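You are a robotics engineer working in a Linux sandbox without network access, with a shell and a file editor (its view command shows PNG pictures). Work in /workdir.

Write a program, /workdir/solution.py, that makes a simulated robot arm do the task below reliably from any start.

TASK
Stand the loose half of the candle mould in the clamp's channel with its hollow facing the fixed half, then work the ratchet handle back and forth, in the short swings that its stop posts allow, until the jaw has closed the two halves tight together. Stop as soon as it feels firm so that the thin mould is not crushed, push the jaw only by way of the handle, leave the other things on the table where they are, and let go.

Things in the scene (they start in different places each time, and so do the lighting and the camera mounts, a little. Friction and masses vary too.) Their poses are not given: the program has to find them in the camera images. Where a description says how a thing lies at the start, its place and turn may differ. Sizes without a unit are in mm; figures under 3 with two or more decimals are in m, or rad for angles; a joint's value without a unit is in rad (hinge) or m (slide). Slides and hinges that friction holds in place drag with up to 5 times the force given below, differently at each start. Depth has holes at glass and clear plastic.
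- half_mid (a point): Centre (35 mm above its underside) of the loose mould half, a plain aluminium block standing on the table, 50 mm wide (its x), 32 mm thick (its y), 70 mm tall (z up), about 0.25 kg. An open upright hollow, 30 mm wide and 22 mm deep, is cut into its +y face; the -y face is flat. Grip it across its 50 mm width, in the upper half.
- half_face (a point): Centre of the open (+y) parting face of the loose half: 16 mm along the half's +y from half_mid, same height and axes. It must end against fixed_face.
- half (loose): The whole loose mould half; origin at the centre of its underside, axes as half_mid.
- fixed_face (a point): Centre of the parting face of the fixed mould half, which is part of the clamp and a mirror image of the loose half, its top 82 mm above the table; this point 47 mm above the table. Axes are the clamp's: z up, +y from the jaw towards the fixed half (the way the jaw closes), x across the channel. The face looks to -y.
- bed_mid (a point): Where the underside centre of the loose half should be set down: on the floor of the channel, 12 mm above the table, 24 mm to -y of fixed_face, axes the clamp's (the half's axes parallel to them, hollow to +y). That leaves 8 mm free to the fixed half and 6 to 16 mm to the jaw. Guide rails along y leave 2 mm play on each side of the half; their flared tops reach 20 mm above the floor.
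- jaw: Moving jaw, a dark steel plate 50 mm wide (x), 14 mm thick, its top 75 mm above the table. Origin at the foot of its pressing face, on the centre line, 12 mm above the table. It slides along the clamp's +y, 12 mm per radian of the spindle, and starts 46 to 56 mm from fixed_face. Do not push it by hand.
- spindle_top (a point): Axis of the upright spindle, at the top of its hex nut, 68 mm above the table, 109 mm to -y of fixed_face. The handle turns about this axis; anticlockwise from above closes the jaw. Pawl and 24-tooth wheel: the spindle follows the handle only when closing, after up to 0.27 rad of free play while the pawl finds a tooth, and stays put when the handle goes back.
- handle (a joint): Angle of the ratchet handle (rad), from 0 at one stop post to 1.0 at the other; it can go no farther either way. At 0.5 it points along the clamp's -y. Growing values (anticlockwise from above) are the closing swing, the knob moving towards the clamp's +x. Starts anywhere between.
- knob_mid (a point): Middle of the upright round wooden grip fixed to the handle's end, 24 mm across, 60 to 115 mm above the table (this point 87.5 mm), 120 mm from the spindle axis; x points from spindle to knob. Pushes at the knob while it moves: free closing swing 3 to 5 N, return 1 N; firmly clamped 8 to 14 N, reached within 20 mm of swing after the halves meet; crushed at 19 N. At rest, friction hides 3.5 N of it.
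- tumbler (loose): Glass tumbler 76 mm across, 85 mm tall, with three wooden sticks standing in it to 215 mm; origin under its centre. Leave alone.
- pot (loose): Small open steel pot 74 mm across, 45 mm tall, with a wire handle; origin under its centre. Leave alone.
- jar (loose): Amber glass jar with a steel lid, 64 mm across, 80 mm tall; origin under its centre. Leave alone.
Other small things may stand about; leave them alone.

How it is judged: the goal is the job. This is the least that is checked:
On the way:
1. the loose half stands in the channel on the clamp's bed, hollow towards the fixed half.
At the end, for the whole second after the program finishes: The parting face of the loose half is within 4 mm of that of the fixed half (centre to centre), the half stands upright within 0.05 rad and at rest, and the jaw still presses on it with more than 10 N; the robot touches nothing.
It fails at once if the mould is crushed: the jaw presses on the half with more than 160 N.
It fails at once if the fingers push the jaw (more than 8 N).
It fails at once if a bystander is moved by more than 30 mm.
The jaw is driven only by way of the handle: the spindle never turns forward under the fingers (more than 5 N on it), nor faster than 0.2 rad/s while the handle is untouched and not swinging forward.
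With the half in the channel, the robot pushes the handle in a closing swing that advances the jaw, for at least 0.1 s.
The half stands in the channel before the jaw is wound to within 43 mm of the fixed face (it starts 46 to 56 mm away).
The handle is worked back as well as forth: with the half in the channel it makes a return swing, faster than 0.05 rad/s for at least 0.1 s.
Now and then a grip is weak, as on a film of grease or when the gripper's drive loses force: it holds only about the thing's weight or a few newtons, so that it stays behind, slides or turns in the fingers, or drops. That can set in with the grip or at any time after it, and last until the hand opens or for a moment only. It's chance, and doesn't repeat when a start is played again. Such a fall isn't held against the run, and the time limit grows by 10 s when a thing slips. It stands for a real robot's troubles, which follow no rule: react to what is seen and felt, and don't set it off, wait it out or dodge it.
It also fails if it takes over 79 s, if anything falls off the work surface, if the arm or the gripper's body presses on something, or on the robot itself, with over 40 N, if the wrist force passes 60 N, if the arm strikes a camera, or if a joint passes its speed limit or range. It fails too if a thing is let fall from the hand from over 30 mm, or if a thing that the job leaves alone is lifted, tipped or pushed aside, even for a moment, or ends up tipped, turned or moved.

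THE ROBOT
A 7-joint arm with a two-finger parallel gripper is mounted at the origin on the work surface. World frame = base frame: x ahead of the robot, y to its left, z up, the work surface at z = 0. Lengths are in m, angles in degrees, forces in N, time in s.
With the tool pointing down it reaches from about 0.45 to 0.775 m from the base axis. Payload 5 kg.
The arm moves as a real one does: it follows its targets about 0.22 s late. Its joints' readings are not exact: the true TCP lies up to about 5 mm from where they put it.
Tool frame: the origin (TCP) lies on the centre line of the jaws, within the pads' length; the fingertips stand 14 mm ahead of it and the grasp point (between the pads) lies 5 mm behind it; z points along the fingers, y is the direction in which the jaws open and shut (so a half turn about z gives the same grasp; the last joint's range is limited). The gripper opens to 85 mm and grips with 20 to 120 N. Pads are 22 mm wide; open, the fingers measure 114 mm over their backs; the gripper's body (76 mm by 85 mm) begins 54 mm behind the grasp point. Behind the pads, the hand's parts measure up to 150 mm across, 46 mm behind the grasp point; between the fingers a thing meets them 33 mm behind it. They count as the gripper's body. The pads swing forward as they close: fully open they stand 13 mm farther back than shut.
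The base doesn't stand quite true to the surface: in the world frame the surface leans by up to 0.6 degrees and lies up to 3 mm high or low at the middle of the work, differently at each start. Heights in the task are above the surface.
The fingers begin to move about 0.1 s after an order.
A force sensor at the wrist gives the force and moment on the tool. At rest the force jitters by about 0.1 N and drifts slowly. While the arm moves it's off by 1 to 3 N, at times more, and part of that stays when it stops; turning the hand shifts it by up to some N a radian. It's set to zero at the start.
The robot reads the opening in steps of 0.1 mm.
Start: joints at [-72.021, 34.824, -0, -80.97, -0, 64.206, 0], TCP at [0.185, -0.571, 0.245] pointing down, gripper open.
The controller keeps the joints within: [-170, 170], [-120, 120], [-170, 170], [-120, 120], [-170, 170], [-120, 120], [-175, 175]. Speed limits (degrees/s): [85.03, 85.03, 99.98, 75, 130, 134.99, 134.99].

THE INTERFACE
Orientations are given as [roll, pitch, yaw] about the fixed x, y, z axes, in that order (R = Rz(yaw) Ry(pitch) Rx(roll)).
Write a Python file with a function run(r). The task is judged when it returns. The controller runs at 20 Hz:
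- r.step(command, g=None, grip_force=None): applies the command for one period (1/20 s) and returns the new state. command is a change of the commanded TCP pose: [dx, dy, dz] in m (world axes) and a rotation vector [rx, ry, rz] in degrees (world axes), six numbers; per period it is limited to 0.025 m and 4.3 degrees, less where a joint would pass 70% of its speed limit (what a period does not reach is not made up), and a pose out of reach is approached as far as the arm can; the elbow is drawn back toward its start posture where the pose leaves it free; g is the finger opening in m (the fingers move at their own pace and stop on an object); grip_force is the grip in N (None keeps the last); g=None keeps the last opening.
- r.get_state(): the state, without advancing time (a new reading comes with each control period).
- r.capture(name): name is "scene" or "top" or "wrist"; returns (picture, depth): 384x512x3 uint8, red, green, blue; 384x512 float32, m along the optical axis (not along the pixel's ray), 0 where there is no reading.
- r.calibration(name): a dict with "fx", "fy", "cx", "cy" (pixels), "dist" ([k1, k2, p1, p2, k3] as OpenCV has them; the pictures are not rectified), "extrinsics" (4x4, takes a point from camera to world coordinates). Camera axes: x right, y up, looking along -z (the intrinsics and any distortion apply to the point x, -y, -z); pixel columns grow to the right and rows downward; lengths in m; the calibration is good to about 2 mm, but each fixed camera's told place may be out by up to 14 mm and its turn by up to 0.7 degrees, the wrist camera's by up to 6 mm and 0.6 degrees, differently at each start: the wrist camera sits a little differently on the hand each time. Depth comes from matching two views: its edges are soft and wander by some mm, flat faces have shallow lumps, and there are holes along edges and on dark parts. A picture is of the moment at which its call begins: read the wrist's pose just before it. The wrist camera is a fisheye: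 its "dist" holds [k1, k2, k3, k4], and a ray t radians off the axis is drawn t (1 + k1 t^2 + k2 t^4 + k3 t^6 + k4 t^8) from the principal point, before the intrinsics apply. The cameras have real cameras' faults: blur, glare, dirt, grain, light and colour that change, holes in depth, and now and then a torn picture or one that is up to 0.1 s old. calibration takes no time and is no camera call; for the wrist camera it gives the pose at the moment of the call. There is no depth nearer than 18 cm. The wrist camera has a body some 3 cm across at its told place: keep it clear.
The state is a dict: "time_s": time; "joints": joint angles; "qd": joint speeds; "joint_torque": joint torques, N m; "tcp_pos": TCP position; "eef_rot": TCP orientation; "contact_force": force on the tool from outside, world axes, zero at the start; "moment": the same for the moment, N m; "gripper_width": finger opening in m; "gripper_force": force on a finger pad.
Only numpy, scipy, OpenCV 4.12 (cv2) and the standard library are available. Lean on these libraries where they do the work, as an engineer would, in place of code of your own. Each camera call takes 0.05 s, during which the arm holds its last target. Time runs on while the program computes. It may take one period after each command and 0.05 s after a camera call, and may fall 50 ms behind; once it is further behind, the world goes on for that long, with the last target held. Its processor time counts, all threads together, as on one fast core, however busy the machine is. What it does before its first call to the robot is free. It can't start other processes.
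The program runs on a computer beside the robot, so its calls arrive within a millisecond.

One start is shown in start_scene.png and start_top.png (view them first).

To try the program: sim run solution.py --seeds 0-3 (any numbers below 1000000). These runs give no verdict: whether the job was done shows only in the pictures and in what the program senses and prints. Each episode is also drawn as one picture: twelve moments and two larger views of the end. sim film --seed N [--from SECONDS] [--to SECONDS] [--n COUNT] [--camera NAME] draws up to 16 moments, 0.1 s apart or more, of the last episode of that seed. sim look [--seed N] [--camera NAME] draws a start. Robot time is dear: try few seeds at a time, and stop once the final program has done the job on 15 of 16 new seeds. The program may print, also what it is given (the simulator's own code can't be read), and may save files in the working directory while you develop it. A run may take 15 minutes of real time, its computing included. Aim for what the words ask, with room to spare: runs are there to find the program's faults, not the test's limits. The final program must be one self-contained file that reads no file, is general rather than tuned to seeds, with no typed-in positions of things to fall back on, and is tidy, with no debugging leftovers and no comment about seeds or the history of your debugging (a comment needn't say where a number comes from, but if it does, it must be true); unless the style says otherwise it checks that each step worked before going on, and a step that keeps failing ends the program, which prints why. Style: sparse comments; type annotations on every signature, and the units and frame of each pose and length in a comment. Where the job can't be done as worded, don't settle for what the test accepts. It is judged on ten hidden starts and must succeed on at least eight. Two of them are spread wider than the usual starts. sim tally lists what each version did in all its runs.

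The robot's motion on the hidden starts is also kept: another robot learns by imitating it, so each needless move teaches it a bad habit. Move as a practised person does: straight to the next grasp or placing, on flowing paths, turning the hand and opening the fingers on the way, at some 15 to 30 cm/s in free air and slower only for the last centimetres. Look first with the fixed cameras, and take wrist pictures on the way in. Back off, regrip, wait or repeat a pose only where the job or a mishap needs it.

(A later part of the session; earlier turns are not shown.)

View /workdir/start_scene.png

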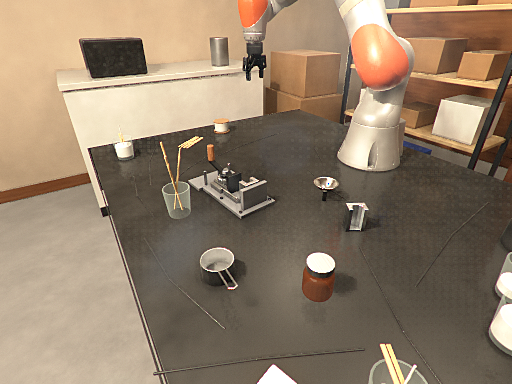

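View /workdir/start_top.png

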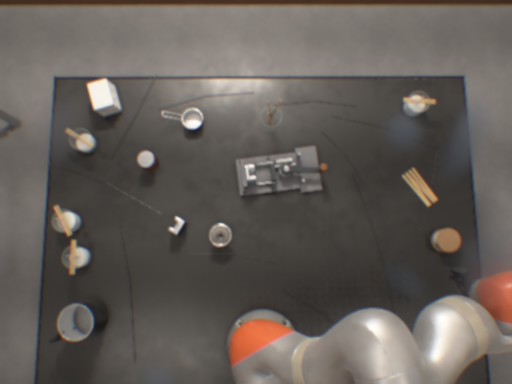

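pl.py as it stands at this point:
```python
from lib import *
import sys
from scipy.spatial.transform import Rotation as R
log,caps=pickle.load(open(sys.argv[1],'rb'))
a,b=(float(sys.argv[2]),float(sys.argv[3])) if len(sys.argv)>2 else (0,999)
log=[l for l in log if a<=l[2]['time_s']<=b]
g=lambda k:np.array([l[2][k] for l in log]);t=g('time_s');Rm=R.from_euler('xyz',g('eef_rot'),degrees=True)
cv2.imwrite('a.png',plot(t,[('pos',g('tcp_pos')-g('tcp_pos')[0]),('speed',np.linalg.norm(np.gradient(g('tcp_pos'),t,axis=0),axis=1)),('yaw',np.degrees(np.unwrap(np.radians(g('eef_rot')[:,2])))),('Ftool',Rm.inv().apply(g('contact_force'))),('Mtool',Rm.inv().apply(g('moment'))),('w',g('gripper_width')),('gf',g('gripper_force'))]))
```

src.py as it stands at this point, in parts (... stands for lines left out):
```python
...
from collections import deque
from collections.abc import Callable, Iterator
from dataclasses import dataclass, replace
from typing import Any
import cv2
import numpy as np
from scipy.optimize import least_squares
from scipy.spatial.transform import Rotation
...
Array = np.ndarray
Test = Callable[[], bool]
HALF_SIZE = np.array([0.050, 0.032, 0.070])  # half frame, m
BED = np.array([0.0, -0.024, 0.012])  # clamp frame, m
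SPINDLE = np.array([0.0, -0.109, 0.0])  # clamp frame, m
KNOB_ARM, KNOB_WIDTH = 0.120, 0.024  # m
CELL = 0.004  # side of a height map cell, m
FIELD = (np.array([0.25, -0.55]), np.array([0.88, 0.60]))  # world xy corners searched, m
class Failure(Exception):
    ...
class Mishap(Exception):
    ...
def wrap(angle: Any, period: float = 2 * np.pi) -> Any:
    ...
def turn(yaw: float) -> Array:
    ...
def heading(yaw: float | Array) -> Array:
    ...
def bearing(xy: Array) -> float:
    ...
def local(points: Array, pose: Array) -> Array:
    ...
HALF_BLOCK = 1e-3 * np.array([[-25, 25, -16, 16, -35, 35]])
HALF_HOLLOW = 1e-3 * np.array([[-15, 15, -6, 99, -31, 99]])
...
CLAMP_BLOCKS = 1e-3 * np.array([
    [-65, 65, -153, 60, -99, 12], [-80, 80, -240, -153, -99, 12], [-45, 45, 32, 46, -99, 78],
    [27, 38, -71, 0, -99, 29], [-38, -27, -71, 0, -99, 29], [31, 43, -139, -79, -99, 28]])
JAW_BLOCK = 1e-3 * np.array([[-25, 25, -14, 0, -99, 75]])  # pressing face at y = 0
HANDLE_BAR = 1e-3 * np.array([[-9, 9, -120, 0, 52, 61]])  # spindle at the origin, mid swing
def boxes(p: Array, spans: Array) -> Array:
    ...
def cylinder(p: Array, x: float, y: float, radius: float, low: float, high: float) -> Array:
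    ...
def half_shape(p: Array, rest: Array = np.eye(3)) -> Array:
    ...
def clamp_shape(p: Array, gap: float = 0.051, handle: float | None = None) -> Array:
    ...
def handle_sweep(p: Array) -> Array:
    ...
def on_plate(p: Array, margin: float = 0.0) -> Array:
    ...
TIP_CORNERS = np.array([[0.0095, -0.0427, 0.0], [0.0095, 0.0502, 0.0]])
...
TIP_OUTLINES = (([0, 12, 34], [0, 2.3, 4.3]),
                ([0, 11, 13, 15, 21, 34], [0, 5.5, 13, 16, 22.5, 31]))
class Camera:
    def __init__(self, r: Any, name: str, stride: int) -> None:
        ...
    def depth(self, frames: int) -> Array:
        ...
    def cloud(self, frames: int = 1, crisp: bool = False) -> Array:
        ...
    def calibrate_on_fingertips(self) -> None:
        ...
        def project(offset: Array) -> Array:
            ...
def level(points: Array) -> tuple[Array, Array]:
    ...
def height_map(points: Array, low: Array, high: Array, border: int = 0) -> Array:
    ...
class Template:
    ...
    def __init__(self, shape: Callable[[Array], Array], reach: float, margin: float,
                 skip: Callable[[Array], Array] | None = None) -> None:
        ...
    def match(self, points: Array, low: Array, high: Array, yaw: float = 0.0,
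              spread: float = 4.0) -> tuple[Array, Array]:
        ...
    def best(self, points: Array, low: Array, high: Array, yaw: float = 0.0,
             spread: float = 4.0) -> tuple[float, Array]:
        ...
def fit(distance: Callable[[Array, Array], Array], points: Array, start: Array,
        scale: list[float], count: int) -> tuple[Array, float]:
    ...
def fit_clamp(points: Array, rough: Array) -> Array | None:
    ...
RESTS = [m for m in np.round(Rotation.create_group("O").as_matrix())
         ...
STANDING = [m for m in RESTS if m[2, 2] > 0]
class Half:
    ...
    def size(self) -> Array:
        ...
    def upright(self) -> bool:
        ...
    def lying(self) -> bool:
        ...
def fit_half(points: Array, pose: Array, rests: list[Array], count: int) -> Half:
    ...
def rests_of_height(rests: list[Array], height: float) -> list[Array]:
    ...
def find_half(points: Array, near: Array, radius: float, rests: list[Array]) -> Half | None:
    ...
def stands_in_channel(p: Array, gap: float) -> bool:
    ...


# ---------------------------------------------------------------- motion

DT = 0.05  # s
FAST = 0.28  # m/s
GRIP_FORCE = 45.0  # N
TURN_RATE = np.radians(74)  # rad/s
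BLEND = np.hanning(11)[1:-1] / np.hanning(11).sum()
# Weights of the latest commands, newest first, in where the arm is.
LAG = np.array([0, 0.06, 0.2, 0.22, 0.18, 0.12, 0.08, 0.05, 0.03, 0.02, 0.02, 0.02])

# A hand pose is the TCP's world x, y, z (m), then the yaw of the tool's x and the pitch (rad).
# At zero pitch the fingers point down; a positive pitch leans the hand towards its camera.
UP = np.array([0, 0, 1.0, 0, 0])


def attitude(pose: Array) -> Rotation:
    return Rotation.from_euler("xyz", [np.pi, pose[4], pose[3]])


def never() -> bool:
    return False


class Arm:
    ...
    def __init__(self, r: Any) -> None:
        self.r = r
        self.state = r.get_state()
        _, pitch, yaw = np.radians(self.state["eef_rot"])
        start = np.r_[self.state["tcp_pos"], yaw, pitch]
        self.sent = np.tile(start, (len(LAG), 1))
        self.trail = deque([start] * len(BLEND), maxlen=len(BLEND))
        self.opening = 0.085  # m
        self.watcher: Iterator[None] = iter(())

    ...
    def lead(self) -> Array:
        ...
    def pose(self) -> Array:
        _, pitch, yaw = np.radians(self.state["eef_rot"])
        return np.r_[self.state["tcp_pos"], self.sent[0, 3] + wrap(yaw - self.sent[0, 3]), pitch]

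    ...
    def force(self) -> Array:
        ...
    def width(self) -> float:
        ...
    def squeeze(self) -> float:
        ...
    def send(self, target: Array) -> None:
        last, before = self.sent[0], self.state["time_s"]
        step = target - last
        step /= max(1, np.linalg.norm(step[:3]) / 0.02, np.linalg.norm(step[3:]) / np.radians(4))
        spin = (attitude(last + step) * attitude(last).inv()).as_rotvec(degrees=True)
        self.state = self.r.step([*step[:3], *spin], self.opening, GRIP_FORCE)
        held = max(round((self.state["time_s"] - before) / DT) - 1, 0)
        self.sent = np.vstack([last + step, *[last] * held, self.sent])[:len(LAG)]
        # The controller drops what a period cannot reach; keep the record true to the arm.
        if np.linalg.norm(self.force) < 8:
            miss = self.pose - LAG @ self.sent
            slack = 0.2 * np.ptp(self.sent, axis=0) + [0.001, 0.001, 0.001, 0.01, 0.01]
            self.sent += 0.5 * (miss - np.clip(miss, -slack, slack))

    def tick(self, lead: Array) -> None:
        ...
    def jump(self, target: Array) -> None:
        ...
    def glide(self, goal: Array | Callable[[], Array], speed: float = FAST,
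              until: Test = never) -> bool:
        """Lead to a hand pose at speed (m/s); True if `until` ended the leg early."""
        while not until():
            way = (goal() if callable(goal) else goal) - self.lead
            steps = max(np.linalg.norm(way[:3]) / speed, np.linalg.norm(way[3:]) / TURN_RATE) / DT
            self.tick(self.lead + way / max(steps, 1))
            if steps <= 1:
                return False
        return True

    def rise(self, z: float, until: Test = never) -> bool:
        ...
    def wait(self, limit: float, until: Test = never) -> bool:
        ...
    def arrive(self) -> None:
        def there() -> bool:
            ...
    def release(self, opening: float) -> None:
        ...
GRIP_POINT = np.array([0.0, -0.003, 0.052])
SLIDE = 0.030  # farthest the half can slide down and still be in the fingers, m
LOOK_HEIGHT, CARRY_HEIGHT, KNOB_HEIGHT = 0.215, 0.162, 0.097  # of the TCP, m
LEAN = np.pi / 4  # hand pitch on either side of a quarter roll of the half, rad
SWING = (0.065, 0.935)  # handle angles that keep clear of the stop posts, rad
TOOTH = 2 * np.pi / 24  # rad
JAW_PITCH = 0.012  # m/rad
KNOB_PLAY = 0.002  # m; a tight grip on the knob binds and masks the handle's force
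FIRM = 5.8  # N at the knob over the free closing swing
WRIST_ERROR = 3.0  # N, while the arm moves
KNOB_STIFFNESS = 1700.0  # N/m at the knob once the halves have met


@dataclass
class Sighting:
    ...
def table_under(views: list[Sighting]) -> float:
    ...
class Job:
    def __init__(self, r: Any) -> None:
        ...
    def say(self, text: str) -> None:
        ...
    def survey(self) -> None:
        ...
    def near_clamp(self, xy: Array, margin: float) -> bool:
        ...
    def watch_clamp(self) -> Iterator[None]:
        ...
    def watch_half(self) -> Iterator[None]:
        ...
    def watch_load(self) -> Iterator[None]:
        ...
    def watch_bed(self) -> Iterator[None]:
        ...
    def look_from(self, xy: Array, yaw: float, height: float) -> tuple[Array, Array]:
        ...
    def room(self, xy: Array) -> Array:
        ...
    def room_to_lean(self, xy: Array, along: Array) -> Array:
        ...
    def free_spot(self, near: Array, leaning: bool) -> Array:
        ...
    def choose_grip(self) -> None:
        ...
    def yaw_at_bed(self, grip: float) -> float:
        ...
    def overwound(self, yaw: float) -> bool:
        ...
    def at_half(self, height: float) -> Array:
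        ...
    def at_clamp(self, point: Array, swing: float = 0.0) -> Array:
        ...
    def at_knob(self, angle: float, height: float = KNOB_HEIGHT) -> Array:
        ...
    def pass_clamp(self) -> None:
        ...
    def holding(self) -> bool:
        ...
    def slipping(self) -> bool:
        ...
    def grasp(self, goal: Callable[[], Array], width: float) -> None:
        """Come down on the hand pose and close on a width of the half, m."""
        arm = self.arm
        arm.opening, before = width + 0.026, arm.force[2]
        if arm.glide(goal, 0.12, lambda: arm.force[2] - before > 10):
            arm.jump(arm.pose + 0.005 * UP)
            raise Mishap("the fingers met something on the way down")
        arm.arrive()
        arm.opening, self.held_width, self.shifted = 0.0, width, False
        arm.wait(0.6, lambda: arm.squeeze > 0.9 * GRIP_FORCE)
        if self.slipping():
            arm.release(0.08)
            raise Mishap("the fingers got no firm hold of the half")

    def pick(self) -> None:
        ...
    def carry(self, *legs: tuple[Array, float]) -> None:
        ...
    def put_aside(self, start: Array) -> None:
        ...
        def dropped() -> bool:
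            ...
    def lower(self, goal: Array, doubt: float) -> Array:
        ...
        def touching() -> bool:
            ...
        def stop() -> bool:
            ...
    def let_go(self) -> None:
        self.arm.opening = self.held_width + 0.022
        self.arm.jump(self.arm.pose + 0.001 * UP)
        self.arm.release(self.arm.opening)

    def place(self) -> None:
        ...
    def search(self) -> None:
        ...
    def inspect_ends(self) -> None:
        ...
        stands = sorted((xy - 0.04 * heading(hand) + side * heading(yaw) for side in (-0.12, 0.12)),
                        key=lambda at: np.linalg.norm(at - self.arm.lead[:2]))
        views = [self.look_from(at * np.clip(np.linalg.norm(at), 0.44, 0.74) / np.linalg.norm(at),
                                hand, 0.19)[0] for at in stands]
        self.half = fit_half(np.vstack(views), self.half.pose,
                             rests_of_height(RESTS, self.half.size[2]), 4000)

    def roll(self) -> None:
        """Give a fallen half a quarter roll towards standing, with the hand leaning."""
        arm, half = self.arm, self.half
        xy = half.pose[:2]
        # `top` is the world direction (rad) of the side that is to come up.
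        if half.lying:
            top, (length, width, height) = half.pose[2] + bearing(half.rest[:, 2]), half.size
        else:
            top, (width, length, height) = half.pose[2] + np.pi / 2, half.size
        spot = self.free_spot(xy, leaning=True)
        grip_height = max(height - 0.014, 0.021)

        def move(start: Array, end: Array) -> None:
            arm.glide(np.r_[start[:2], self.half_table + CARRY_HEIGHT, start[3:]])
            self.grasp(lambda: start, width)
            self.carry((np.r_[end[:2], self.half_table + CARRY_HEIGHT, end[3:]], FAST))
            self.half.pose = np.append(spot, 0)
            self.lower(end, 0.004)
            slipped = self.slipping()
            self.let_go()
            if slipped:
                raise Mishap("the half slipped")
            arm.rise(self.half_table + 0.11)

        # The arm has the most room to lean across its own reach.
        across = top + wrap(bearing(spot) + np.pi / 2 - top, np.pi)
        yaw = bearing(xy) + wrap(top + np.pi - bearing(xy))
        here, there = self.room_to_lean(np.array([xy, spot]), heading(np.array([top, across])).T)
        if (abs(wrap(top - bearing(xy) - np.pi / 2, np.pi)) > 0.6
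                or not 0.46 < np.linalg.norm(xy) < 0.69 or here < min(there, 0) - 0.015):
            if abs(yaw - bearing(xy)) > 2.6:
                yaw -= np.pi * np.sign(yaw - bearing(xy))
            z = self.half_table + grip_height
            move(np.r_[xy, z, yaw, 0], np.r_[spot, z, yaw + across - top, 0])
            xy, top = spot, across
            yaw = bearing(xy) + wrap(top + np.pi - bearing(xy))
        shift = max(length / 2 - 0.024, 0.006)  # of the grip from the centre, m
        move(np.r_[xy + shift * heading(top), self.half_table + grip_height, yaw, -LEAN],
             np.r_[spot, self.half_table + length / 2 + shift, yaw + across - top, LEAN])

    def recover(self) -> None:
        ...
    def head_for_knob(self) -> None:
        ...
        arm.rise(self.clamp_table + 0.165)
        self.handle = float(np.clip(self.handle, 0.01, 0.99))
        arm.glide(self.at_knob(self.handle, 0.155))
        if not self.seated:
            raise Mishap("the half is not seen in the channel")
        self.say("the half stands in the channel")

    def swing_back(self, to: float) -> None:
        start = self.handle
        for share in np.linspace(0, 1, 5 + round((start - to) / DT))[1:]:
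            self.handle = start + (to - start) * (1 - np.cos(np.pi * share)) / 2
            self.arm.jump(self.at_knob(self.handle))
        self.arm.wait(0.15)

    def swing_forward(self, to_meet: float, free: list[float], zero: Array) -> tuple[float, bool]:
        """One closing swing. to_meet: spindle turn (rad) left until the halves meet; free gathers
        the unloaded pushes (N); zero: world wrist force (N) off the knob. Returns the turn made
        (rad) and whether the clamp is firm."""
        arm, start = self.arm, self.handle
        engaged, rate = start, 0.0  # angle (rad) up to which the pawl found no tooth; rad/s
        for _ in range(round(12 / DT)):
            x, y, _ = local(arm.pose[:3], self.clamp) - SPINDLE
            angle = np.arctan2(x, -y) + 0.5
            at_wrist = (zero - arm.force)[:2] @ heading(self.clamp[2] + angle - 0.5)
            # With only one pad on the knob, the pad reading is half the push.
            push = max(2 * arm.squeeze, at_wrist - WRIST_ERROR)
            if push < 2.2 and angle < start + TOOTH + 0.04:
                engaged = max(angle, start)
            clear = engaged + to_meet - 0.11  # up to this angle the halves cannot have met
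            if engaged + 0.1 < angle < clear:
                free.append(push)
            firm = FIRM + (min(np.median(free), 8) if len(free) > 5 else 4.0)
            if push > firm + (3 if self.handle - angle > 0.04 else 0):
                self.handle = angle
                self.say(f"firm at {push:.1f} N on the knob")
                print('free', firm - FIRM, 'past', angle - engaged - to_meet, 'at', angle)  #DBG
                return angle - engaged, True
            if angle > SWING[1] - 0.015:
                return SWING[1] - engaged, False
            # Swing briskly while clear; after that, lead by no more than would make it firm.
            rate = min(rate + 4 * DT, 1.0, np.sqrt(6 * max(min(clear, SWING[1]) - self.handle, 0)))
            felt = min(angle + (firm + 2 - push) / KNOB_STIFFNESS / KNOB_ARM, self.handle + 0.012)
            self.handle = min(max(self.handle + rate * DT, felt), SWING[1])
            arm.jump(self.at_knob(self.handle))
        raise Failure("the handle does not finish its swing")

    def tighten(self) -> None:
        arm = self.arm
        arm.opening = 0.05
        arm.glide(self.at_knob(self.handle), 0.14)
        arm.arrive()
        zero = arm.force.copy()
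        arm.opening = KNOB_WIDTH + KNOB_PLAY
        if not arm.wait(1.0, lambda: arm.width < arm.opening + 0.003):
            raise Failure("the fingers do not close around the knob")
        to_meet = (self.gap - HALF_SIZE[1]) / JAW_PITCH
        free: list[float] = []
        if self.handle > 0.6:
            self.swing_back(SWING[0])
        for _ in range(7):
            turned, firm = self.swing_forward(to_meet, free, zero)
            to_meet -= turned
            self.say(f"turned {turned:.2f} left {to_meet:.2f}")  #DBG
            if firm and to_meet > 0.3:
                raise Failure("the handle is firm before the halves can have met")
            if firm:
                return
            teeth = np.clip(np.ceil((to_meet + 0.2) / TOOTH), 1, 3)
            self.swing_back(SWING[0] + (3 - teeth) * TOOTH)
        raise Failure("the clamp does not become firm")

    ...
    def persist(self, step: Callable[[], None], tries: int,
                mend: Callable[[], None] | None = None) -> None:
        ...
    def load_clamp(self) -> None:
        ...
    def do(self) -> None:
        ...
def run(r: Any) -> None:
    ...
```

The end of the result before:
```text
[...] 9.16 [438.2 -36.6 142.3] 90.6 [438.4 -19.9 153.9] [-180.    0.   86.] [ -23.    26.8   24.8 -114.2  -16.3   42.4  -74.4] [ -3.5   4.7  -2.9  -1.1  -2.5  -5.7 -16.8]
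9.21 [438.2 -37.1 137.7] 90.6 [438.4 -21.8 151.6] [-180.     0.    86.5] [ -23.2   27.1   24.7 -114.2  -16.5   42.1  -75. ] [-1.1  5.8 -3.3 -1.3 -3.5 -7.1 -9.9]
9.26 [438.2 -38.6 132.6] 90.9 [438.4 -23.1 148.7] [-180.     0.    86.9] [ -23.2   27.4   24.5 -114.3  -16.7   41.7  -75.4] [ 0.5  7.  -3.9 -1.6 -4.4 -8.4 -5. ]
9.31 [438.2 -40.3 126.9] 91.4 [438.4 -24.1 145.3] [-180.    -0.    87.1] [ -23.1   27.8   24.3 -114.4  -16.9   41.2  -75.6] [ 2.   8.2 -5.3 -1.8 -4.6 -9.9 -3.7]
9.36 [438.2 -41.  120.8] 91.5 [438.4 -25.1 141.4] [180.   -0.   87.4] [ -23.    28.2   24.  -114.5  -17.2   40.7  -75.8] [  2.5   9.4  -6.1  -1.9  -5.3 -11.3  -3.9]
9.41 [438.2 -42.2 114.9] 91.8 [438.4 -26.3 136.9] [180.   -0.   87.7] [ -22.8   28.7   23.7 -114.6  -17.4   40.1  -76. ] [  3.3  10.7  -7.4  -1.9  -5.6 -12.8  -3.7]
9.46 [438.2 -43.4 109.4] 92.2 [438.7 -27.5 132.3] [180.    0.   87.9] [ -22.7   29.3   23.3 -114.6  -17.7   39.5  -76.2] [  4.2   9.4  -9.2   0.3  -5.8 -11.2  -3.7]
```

```bash
cd /workdir; cat > t5.py <<'E'
import pickle,glob,numpy as np
np.set_printoptions(suppress=True,precision=3,linewidth=200)
LAG = np.array([0, 0.06, 0.2, 0.22, 0.18, 0.12, 0.08, 0.05, 0.03, 0.02, 0.02, 0.02])
D=[]
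for f in sorted(glob.glob('d/log*')):
    log,caps=pickle.load(open(f,'rb'));cur=caps[0][1]['tcp_pos'].copy();H=np.tile(cur,(14,1));t=log[0][2]['time_s']-.05;A=[];B=[]
    for c,g,s in log:
        held=max(round((s['time_s']-t)/.05)-1,0);t=s['time_s'];H=np.vstack([H[0]+c[:3],*[H[0]]*held,H])[:14];A.append(H);B.append(s['tcp_pos'])
    A=np.array(A);B=np.array(B);e=B-np.einsum('k,nki->ni',LAG,A[:,:12]);ptp=np.ptp(A[:,:12],axis=1)
    X=(A[:,:-1]-A[:,-1:]).transpose(0,2,1).reshape(-1,13);k=np.linalg.lstsq(X,(B-A[:,-1]).ravel(),rcond=None)[0];k=np.r_[k,1-k.sum()]
    print(f,np.abs(e).max(0)*1e3,e[-1]*1e3,((np.abs(e)-.001)/(ptp+1e-3))[ptp>.01].max().round(3),k,(k@np.arange(14)).round(2))
E
python3 t5.py
```

```text
d/log2216502.pkl [ 1.368 11.831  0.482] [ 0.478 11.413  0.482] 0.947 [ 0.108 -0.115  0.245  0.228  0.268  0.025  0.016  0.158  0.106  0.002 -0.089 -0.021 -0.187  0.256] 4.29
d/log2216610.pkl [1.021 1.631 0.443] [ 0.105 -0.048 -0.236] 0.005 [0.001 0.053 0.194 0.233 0.171 0.126 0.088 0.042 0.035 0.018 0.013 0.009 0.001 0.016] 4.17
d/log2216613.pkl [1.192 1.523 0.501] [ 0.12  -0.039 -0.27 ] 0.011 [-0.007  0.07   0.195  0.221  0.166  0.126  0.09   0.051  0.031  0.02   0.011  0.01  -0.001  0.017] 4.17
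d/log2216617.pkl [1.157 1.484 0.428] [ 0.101 -0.059 -0.25 ] 0.004 [-0.003  0.057  0.195  0.23   0.172  0.124  0.091  0.041  0.035  0.019  0.011  0.01  -0.001  0.017] 4.17
d/log2216875.pkl [1.298 1.485 0.449] [ 0.102 -0.052 -0.238] 0.017 [0.003 0.048 0.196 0.23  0.174 0.124 0.089 0.042 0.035 0.018 0.012 0.01  0.003 0.014] 4.17
d/log2216970.pkl [1.287 1.616 0.522] [ 0.105 -0.033 -0.229] 0.005 [-0.001  0.056  0.197  0.232  0.166  0.126  0.077  0.054  0.039  0.015  0.017  0.005 -0.003  0.019] 4.17
d/log2217011.pkl [1.132 1.627 0.559] [ 0.104 -0.036 -0.233] 0.005 [0.    0.051 0.195 0.233 0.174 0.123 0.085 0.046 0.037 0.015 0.013 0.009 0.005 0.013] 4.17
d/log2217022.pkl [1.514 1.467 0.513] [ 0.087 -0.062 -0.231] 0.009 [ 0.002  0.052  0.199  0.228  0.173  0.122  0.076  0.055  0.039  0.015  0.015  0.006 -0.002  0.019] 4.17
d/log2217247.pkl [1.239 3.172 0.48 ] [ 0.38   1.713 -0.266] 0.102 [ 0.025  0.013  0.201  0.231  0.191  0.102  0.093  0.047  0.054  0.02  -0.004  0.01  -0.039  0.056] 4.2
d/log2217368.pkl [11.137  3.564  0.676] [10.957 -3.491  0.411] 0.836 [-0.011  0.095  0.204  0.2    0.152  0.124  0.09   0.07   0.03   0.03  -0.01   0.006 -0.039  0.058] 4.14
d/log2217405.pkl [1.375 1.127 0.465] [ 0.109 -0.062 -0.271] 0.012 [ 0.001  0.058  0.201  0.215  0.17   0.127  0.086  0.057  0.026  0.025  0.01   0.009 -0.003  0.019] 4.17
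d/log2217417.pkl [1.146 1.68  0.518] [ 0.109 -0.018 -0.238] 0.005 [-0.005  0.06   0.196  0.234  0.169  0.122  0.079  0.053  0.043  0.012  0.015  0.005 -0.002  0.021] 4.17
```

```bash
cd /workdir; cat >> t5.py <<'E'
    if '7368' in f:
        for l,x in zip(log,e):
            s=l[2]
            if np.abs(x).max()>.002 and s['time_s']<18.5: print(round(s['time_s'],2),x*1e3,np.array(l[0]).round(4),s['tcp_pos'],s['joints'].round(),s['qd'].round(),round(s['gripper_force'],1))
E
python3 t5.py | grep -v '^d/' | head -40
```

```text
15.2 [ 3.008 -0.834  0.132] [-0.001  0.     0.     0.    -0.    -0.264] [ 0.395 -0.127  0.098] [  -7.   30.  -13. -119.   13.   32.   86.] [ 9. -3. -9. -7.  8. -1. 31.] 0.5
15.25 [ 4.364 -1.282  0.222] [-0.  0. -0.  0.  0.  0.] [ 0.393 -0.126  0.098] [  -6.   30.  -14. -119.   13.   32.   87.] [ 7. -2. -7. -5.  6. -0. 24.] 0.4
15.3 [ 5.501 -1.665  0.293] [0. 0. 0. 0. 0. 0.] [ 0.391 -0.125  0.098] [  -6.   30.  -14. -120.   13.   32.   88.] [ 5. -1. -5. -3.  4. -0. 18.] 0.4
15.35 [ 6.34  -1.959  0.351] [0. 0. 0. 0. 0. 0.] [ 0.391 -0.125  0.098] [  -6.   30.  -14. -120.   13.   32.   89.] [ 3. -1. -3. -2.  2.  0. 13.] 0.4
15.4 [ 6.921 -2.161  0.399] [ 0.001 -0.001  0.     0.     0.     0.688] [ 0.39  -0.124  0.098] [  -6.   30.  -14. -120.   13.   32.   89.] [ 2. -1. -1. -1.  1.  0.  9.] 0.4
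15.45 [ 7.205 -2.259  0.41 ] [ 0.001 -0.001  0.     0.     0.     1.146] [ 0.39  -0.124  0.098] [  -6.   30.  -14. -120.   13.   32.   90.] [ 0. -0. -0. -0.  0.  0.  4.] 0.4
15.5 [ 7.401 -2.365  0.42 ] [ 0.002 -0.002  0.     0.    -0.     1.719] [ 0.39  -0.124  0.098] [  -6.   30.  -14. -120.   13.   32.   90.] [-1.  0.  1.  1. -1.  1. -2.] 0.0
15.55 [ 7.504 -2.369  0.426] [ 0.003 -0.002  0.     0.     0.     2.292] [ 0.39  -0.125  0.098] [  -6.   30.  -14. -120.   13.   32.   89.] [-3.  1.  3.  3. -3.  1. -9.] 0.0
15.6 [ 7.551 -2.386  0.432] [ 0.004 -0.002  0.    -0.     0.     2.865] [ 0.391 -0.125  0.098] [  -6.   30.  -14. -120.   13.   32.   89.] [ -6.   2.   5.   5.  -5.   2. -16.] 0.8
15.65 [ 7.548 -2.36   0.425] [ 0.006 -0.002  0.     0.     0.     2.865] [ 0.393 -0.126  0.098] [  -6.   30.  -14. -119.   13.   32.   88.] [ -9.   3.   8.   8.  -8.   3. -24.] 0.0
15.7 [ 7.534 -2.328  0.418] [ 0.006 -0.002  0.     0.     0.     2.865] [ 0.396 -0.128  0.098] [  -7.   30.  -13. -119.   12.   32.   86.] [-11.   4.  11.  11. -11.   5. -29.] 0.3
15.75 [ 7.502 -2.289  0.407] [ 0.006 -0.002  0.     0.     0.     2.865] [ 0.399 -0.13   0.098] [  -8.   31.  -13. -118.   12.   33.   85.] [-13.   6.  13.  14. -13.   6. -33.] 0.2
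15.8 [ 7.25  -2.069  0.354] [ 0.006 -0.001  0.     0.    -0.     2.865] [ 0.403 -0.131  0.098] [  -8.   31.  -12. -117.   11.   33.   83.] [-13.   7.  15.  15. -14.   7. -36.] 1.9
15.85 [ 7.173 -1.991  0.328] [ 0.006 -0.001  0.     0.     0.     2.865] [ 0.408 -0.133  0.098] [  -9.   31.  -11. -117.   10.   33.   81.] [-13.   7.  15.  17. -14.   7. -38.] 2.1
15.9 [ 7.14  -1.99   0.309] [ 0.006 -0.001  0.     0.     0.     2.865] [ 0.413 -0.134  0.098] [  -9.   32.  -10. -116.   10.   34.   79.] [-12.   8.  15.  18. -14.   8. -40.] 2.1
15.95 [ 7.08  -1.991  0.259] [ 0.006 -0.     0.    -0.     0.     2.865] [ 0.418 -0.135  0.098] [ -10.   32.  -10. -115.    9.   34.   77.] [-11.   8.  15.  19. -14.   8. -40.] 2.0
16.0 [ 7.062 -2.003  0.272] [0.006 0.    0.    0.    0.    2.865] [ 0.424 -0.137  0.098] [ -11.   33.   -9. -114.    8.   35.   75.] [-11.   9.  15.  19. -15.   9. -40.] 2.0
16.05 [ 7.037 -2.013  0.273] [ 0.006  0.     0.     0.    -0.     2.865] [ 0.43  -0.137  0.098] [ -11.   33.   -8. -113.    8.   35.   73.] [-10.   9.  15.  19. -14.   9. -40.] 2.0
16.1 [ 6.998 -2.027  0.268] [0.006 0.001 0.    0.    0.    2.865] [ 0.435 -0.138  0.098] [ -12.   33.   -7. -112.    7.   35.   71.] [ -9.   9.  15.  19. -15.   9. -40.] 2.0
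16.15 [ 6.946 -2.047  0.263] [ 0.006  0.001  0.    -0.    -0.     2.865] [ 0.441 -0.138  0.098] [ -12.   34.   -7. -111.    6.   36.   69.] [ -9.   9.  15.  19. -15.   9. -40.] 2.0
16.2 [ 6.896 -2.07   0.255] [0.006 0.001 0.    0.    0.    2.865] [ 0.447 -0.138  0.098] [ -12.   34.   -6. -110.    5.   36.   67.] [ -8.   9.  15.  19. -15.   9. -39.] 2.0
16.25 [ 6.86  -2.105  0.25 ] [0.005 0.001 0.    0.    0.    2.41 ] [ 0.453 -0.138  0.098] [ -13.   35.   -5. -109.    5.   37.   65.] [ -7.   9.  15.  19. -15.   9. -39.] 2.0
16.3 [ 6.842 -2.138  0.247] [ 0.004  0.001  0.     0.    -0.     1.934] [ 0.459 -0.138  0.098] [ -13.   35.   -4. -108.    4.   37.   63.] [ -6.   9.  15.  18. -14.   8. -38.] 1.9
16.35 [ 6.866 -2.183  0.292] [ 0.003  0.001  0.     0.    -0.     1.441] [ 0.465 -0.137  0.098] [ -13.   36.   -4. -107.    3.   38.   61.] [ -5.   8.  14.  17. -13.   8. -35.] 1.9
16.4 [ 6.851 -2.21   0.269] [0.002 0.001 0.    0.    0.    0.916] [ 0.47  -0.136  0.098] [ -14.   36.   -3. -106.    3.   38.   60.] [ -4.   7.  12.  15. -12.   7. -31.] 1.9
16.45 [ 6.851 -2.233  0.263] [0.   0.   0.   0.   0.   0.06] [ 0.474 -0.135  0.098] [ -14.   36.   -2. -106.    2.   38.   58.] [ -4.   6.  10.  13. -10.   6. -27.] 1.8
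16.5 [ 6.865 -2.241  0.266] [0. 0. 0. 0. 0. 0.] [ 0.478 -0.134  0.098] [ -14.   37.   -2. -105.    2.   39.   57.] [ -3.   5.   8.  10.  -8.   5. -20.] 1.8
16.55 [ 6.878 -2.253  0.273] [0. 0. 0. 0. 0. 0.] [ 0.48  -0.134  0.098] [ -14.   37.   -2. -105.    1.   39.   56.] [ -2.   3.   6.   7.  -6.   3. -14.] 1.8
16.6 [ 6.887 -2.261  0.28 ] [0. 0. 0. 0. 0. 0.] [ 0.482 -0.133  0.098] [ -14.   37.   -1. -104.    1.   39.   56.] [ -1.   2.   4.   5.  -4.   2. -10.] 1.8
16.65 [ 6.902 -2.271  0.287] [-0.001 -0.     0.     0.    -0.    -0.278] [ 0.483 -0.133  0.098] [ -14.   37.   -1. -104.    1.   39.   55.] [-1.  1.  3.  3. -3.  2. -6.] 1.8
16.7 [ 6.915 -2.276  0.294] [-0.002 -0.001  0.     0.     0.    -0.829] [ 0.484 -0.133  0.098] [ -14.   37.   -1. -104.    1.   39.   55.] [-1.  1.  2.  2. -2.  1. -3.] 1.8
16.75 [ 6.935 -2.283  0.301] [-0.003 -0.001  0.    -0.     0.    -1.361] [ 0.484 -0.133  0.098] [ -14.   37.   -1. -104.    1.   39.   55.] [-0. -0.  0.  0. -0. -0.  0.] 1.8
16.8 [ 7.041 -2.345  0.318] [-0.004 -0.001  0.     0.    -0.    -1.863] [ 0.484 -0.133  0.098] [ -14.   37.   -1. -104.    1.   39.   55.] [ 0. -1. -1. -2.  1. -1.  4.] 1.0
16.85 [ 7.207 -2.33   0.34 ] [-0.005 -0.001  0.     0.     0.    -2.323] [ 0.483 -0.133  0.098] [ -14.   37.   -1. -104.    1.   39.   55.] [ 0. -2. -3. -4.  3. -3. 10.] 0.0
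16.9 [ 7.445 -2.421  0.413] [-0.006 -0.001  0.     0.     0.    -2.731] [ 0.482 -0.134  0.098] [ -14.   37.   -1. -105.    1.   39.   56.] [ 1. -3. -5. -7.  5. -4. 16.] 1.2
16.95 [ 7.608 -2.441  0.437] [-0.006 -0.001  0.    -0.     0.    -3.078] [ 0.479 -0.134  0.098] [ -14.   37.   -2. -105.    1.   39.   57.] [  2.  -5.  -7. -10.   7.  -5.  22.] 0.6
17.0 [ 7.728 -2.476  0.446] [-0.007 -0.001  0.     0.     0.    -3.356] [ 0.475 -0.135  0.098] [ -14.   36.   -2. -106.    2.   38.   58.] [  3.  -6.  -9. -13.   9.  -6.  27.] 0.6
17.05 [ 7.805 -2.495  0.441] [-0.007 -0.     0.     0.     0.    -3.56 ] [ 0.471 -0.136  0.098] [ -14.   36.   -3. -106.    2.   38.   60.] [  4.  -7. -11. -15.  11.  -7.  33.] 0.6
17.1 [ 7.859 -2.52   0.433] [-0.008  0.     0.     0.     0.    -3.683] [ 0.466 -0.137  0.098] [ -14.   36.   -3. -107.    3.   38.   62.] [  5.  -9. -13. -18.  12.  -9.  38.] 0.7
17.15 [ 7.889 -2.536  0.424] [-0.008  0.001  0.    -0.     0.    -3.725] [ 0.46  -0.138  0.098] [ -13.   35.   -4. -108.    3.   37.   64.] [  6. -10. -14. -20.  14.  -9.  42.] 0.5
```

```bash
cd /workdir; python3 - <<'E'
s=open('src.py').read()
def rep(a,b):
    global s
    assert s.count(a)==1,(s.count(a),a)
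    s=s.replace(a,b)
rep('''def attitude(pose: Array) -> Rotation:
    return Rotation.from_euler("xyz", [np.pi, pose[4], pose[3]])
''','''def reach_tilt(tcp: Array) -> Rotation:
    """The tilt that keeps the wrist within the arm's reach at a world TCP position, m."""
    radius, rise = np.linalg.norm(tcp[:2]), tcp[2] + HAND_LENGTH - SHOULDER_HEIGHT
    out = np.clip(radius, *np.sqrt(np.maximum(WRIST_REACH ** 2 - rise ** 2, 0))) - radius
    return Rotation.from_rotvec(out / HAND_LENGTH * np.array([-tcp[1], tcp[0], 0]) / radius)


def attitude(pose: Array) -> Rotation:
    return reach_tilt(pose) * Rotation.from_euler("xyz", [np.pi, pose[4], pose[3]])
''')
rep("BLEND = np.hanning","""SHOULDER_HEIGHT, HAND_LENGTH = 0.36, 0.286  # m; the hand from wrist centre to TCP
WRIST_REACH = np.array([0.418, 0.785])  # least and most from the shoulder, m
BLEND = np.hanning""")
rep('''        _, pitch, yaw = np.radians(self.state["eef_rot"])
        return np.r_[self.state["tcp_pos"], self.sent[0, 3] + wrap(yaw - self.sent[0, 3]), pitch]
''','''        tcp = self.state["tcp_pos"]
        hand = Rotation.from_euler("xyz", self.state["eef_rot"], degrees=True)
        _, pitch, yaw = (reach_tilt(tcp).inv() * hand).as_euler("xyz")
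        return np.r_[tcp, self.sent[0, 3] + wrap(yaw - self.sent[0, 3]), pitch]
''')
rep("slack = 0.2 * np.ptp(self.sent, axis=0) + [0.001, 0.001, 0.001, 0.01, 0.01]","slack = 0.025 * np.ptp(self.sent, axis=0) + [0.001, 0.001, 0.001, 0.005, 0.005]")
rep('''            steps = max(np.linalg.norm(way[:3]) / speed, np.linalg.norm(way[3:]) / TURN_RATE) / DT
''','''            x, y = self.lead[:2]
            last_joint = abs(way[3] - (x * way[1] - y * way[0]) / (x * x + y * y))
            steps = max(np.linalg.norm(way[:3]) / speed, np.linalg.norm(way[3:]) / TURN_RATE,
                        last_joint / LAST_JOINT_RATE) / DT
''')
rep("TURN_RATE = np.radians(74)  # rad/s","TURN_RATE, LAST_JOINT_RATE = np.radians([74, 86])  # rad/s")
rep("            self.arm.jump(self.at_knob(self.handle))\n        self.arm.wait(0.15)","            self.steer_knob()\n        self.arm.wait(0.15)")
rep("            arm.jump(self.at_knob(self.handle))\n        raise","            self.steer_knob()\n        raise")
rep('''    def swing_back(''','''    def steer_knob(self) -> None:
        """Command the hand to the handle angle, with the fingers just clear of the knob."""
        tilt = reach_tilt(self.arm.pose).magnitude()
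        self.arm.opening = KNOB_WIDTH + KNOB_PLAY + PAD_ON_KNOB * tilt
        self.arm.jump(self.at_knob(self.handle))

    def swing_back(''')
rep("        arm.opening = KNOB_WIDTH + KNOB_PLAY\n","        self.steer_knob()\n")
rep("FIRM = 5.8 ","PAD_ON_KNOB = 0.036  # length over which the pads flank the knob, m\nFIRM = 6.2 ")
rep("self.lower(end, 0.004)","self.lower(end, 0.004 + length / 2 * reach_tilt(start).magnitude())")
rep('''        def move(start: Array, end: Array) -> None:
            arm.glide(np.r_[start[:2], self.half_table + CARRY_HEIGHT, start[3:]])
            self.grasp(lambda: start, width)
''','''        def move(start: Array, end: Array, span: float) -> None:
            arm.glide(np.r_[start[:2], self.half_table + CARRY_HEIGHT, start[3:]])
            self.grasp(lambda: start, span)
''')
rep('''            if abs(yaw - bearing(xy)) > 2.6:
                yaw -= np.pi * np.sign(yaw - bearing(xy))
            z = self.half_table + grip_height
            move(np.r_[xy, z, yaw, 0], np.r_[spot, z, yaw + across - top, 0])
''','''            z = self.half_table + height - 0.004
            for grip, span in ((yaw, width), (yaw + np.pi / 2, length)):
                if abs(grip - bearing(xy)) > 2.6:
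                    grip -= np.pi * np.sign(grip - bearing(xy))
                if self.clears_clamp(np.r_[xy, z, grip, 0], span):
                    move(np.r_[xy, z, grip, 0], np.r_[spot, z, grip + across - top, 0], span)
                    break
            else:
                raise Failure("the fallen half is too close to the clamp to be gripped")
''')
rep("yaw + across - top, LEAN])","yaw + across - top, LEAN], width)")
rep('''        grip_height = max(height - 0.014, 0.021)
''','')
rep('''        move(np.r_[xy + shift * heading(top), self.half_table + grip_height, yaw, -LEAN],''','''        z = self.half_table + max(height - 0.014, 0.021)
        move(np.r_[xy + shift * heading(top), z, yaw, -LEAN],''')
rep('''    def roll(self)''','''    def clears_clamp(self, pose: Array, span: float) -> bool:
        """Whether the hand at this pose, opened for a span (m), keeps off the clamp."""
        # Tool frame, m: corners of the fingertips, the knuckles and the body.
        outline = np.array([[0.011, span / 2 + 0.022, 0.01], [0.014, span / 2 + 0.03, -0.025],
                            [0.018, 0.075, -0.05], [0.038, 0.042, -0.06]])
        points = np.vstack([outline * [x, y, 1] for x in (-1, 0, 1) for y in (-1, -0.7, 0.7, 1)])
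        points = attitude(pose).apply(points) + pose[:3] - [0, 0, self.half_table]
        return clamp_shape(local(points, self.clamp), self.gap, self.handle).min() > 0.003

    def roll(self)''')
rep("arm.opening, before = width + 0.026, arm.force[2]","arm.opening, before = min(width + 0.026, 0.085), arm.force[2]")
rep("self.arm.opening = self.held_width + 0.022","self.arm.opening = min(self.held_width + 0.022, 0.085)")
open('src.py','w').write(s)
E
. ./mk.sh; rm d/log*; mk 9; F='s/edge [^;]*; //g'; sim run dev.py --seeds 20-20 | sed "$F"; sim run dev.py --seeds 27-27 | sed "$F"; sed -i 's/np.array(\[0.418, 0.785\])/np.array([0.455, 0.785])/' dev.py;  sim run dev.py --seeds 16-16 | sed "$F"; python3 t5.py | cut -c1-90;  python3 pl.py $(ls d/log* | tail -1) 11 30
```

View /workdir/a.png

```text
seed 20: ran (24.37 s, 0.32 s of it while the program computed)
  peaks (forces smoothed over 0.04 s; joint_speed as a share of its limit): {'wrist_N': 14.44, 'joint_speed': 0.57}
  printed:
    [-2.3467  0.8134 -1.8861] 0.10095477104187012 [ 0.25  0.43  0.3  -1.57  1.06  0.73  0.24 -1.05]
    7 [0.0002 0.0001 0.0011 0.0005 0.0057]
      3.5 s  clamp at [ 0.438 -0.009  0.012], gap 0.0514 m, handle 0.61 rad
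    8 [0.4386 0.3182 4.6463] 0.96 [0.0003 0.0005 0.0128]
     11.7 s  set down 0.0006 [-0.5415  0.9921  3.9117]
    bed 639 [-0.0011 -0.0242  0.0011] 0.958904109589041
     13.2 s  the half stands in the channel
     16.8 s  turned 0.82 left 0.79
     20.0 s  turned 0.79 left 0.00
     21.8 s  firm at 10.6 N on the knob
    free 4.319704771041869 past 0.05717725825145725 at 0.712599239263907
     21.8 s  turned 0.06 left -0.06
     23.0 s  done
    d/log2218754.pkl
seed 20 drawn, picture: /workdir/pics/film_46_20.png
1 run
seed 27: ran (24.1 s, 0.25 s of it while the program computed)
  peaks (forces smoothed over 0.04 s; joint_speed as a share of its limit): {'wrist_N': 14.02, 'joint_speed': 0.46}
  printed:
    [-5.6088 -0.561   2.3717] 0.14069914817810059 [ 0.29  0.53  0.25  1.92  1.09  0.74  0.21 -2.09]
    7 [0.0003 0.0002 0.0024 0.0005 0.0084]
      3.8 s  clamp at [ 0.451  0.091 -0.088], gap 0.0501 m, handle 0.89 rad
    8 [0.5302 0.2508 2.0005] 0.98 [0.0004 0.0002 0.0149]
     11.3 s  set down 0.0009 [-1.2501 -1.0988  6.9074]
    bed 677 [-0.0003 -0.0248 -0.0045] 0.9663760896637609
     12.9 s  the half stands in the channel
     16.7 s  turned 0.71 left 0.80
     20.0 s  turned 0.82 left -0.02
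     21.6 s  firm at 10.2 N on the knob
    free 3.932841271162032 past 0.06859336486325318 at 0.7073661148673757
     21.6 s  turned 0.05 left -0.07
     22.7 s  done
    d/log2219136.pkl
seed 27 drawn, picture: /workdir/pics/film_47_27.png
1 run
seed 16: ran (22.0 s, 0.3 s of it while the program computed)
  peaks (forces smoothed over 0.04 s; joint_speed as a share of its limit): {'wrist_N': 14.55, 'joint_speed': 0.44}
  printed:
    [-0.943   4.4436 -0.9994] 0.1299312710762024 [0.38 0.48 0.24 0.87 1.09 0.73 0.29 2.27]
    6 [0.0001 0.0002 0.0028 0.0003 0.0049]
      3.8 s  clamp at [ 0.449  0.072 -0.079], gap 0.0470 m, handle 0.30 rad
    7 [0.4908 0.2547 1.1622] 0.99 [0.0001 0.0002 0.0127]
     10.6 s  set down 0.0008 [-1.5697  0.057   6.4749]
    bed 742 [-0.0004 -0.0238 -0.0066] 0.9775840597758406
     12.1 s  the half stands in the channel
     14.5 s  turned 0.48 left 0.77
     17.8 s  turned 0.79 left -0.02
     19.5 s  firm at 10.5 N on the knob
    free 4.107873514294623 past 0.07942140125296393 at 0.7203383185931679
     19.5 s  turned 0.06 left -0.08
     20.6 s  done
    d/log2219507.pkl
seed 16 drawn, picture: /workdir/pics/film_48_16.png
1 run
d/log2218754.pkl [1.389 1.234 0.427] [ 0.108 -0.059 -0.268] 0.018 [0.011 0.039 0.199 0.224
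d/log2219136.pkl [1.152 1.338 0.521] [ 0.126 -0.016 -0.275] 0.002 [-0.007  0.068  0.199  0
d/log2219507.pkl [1.389 1.225 0.474] [ 0.125 -0.033 -0.272] 0.013 [-0.006  0.067  0.198  0
```

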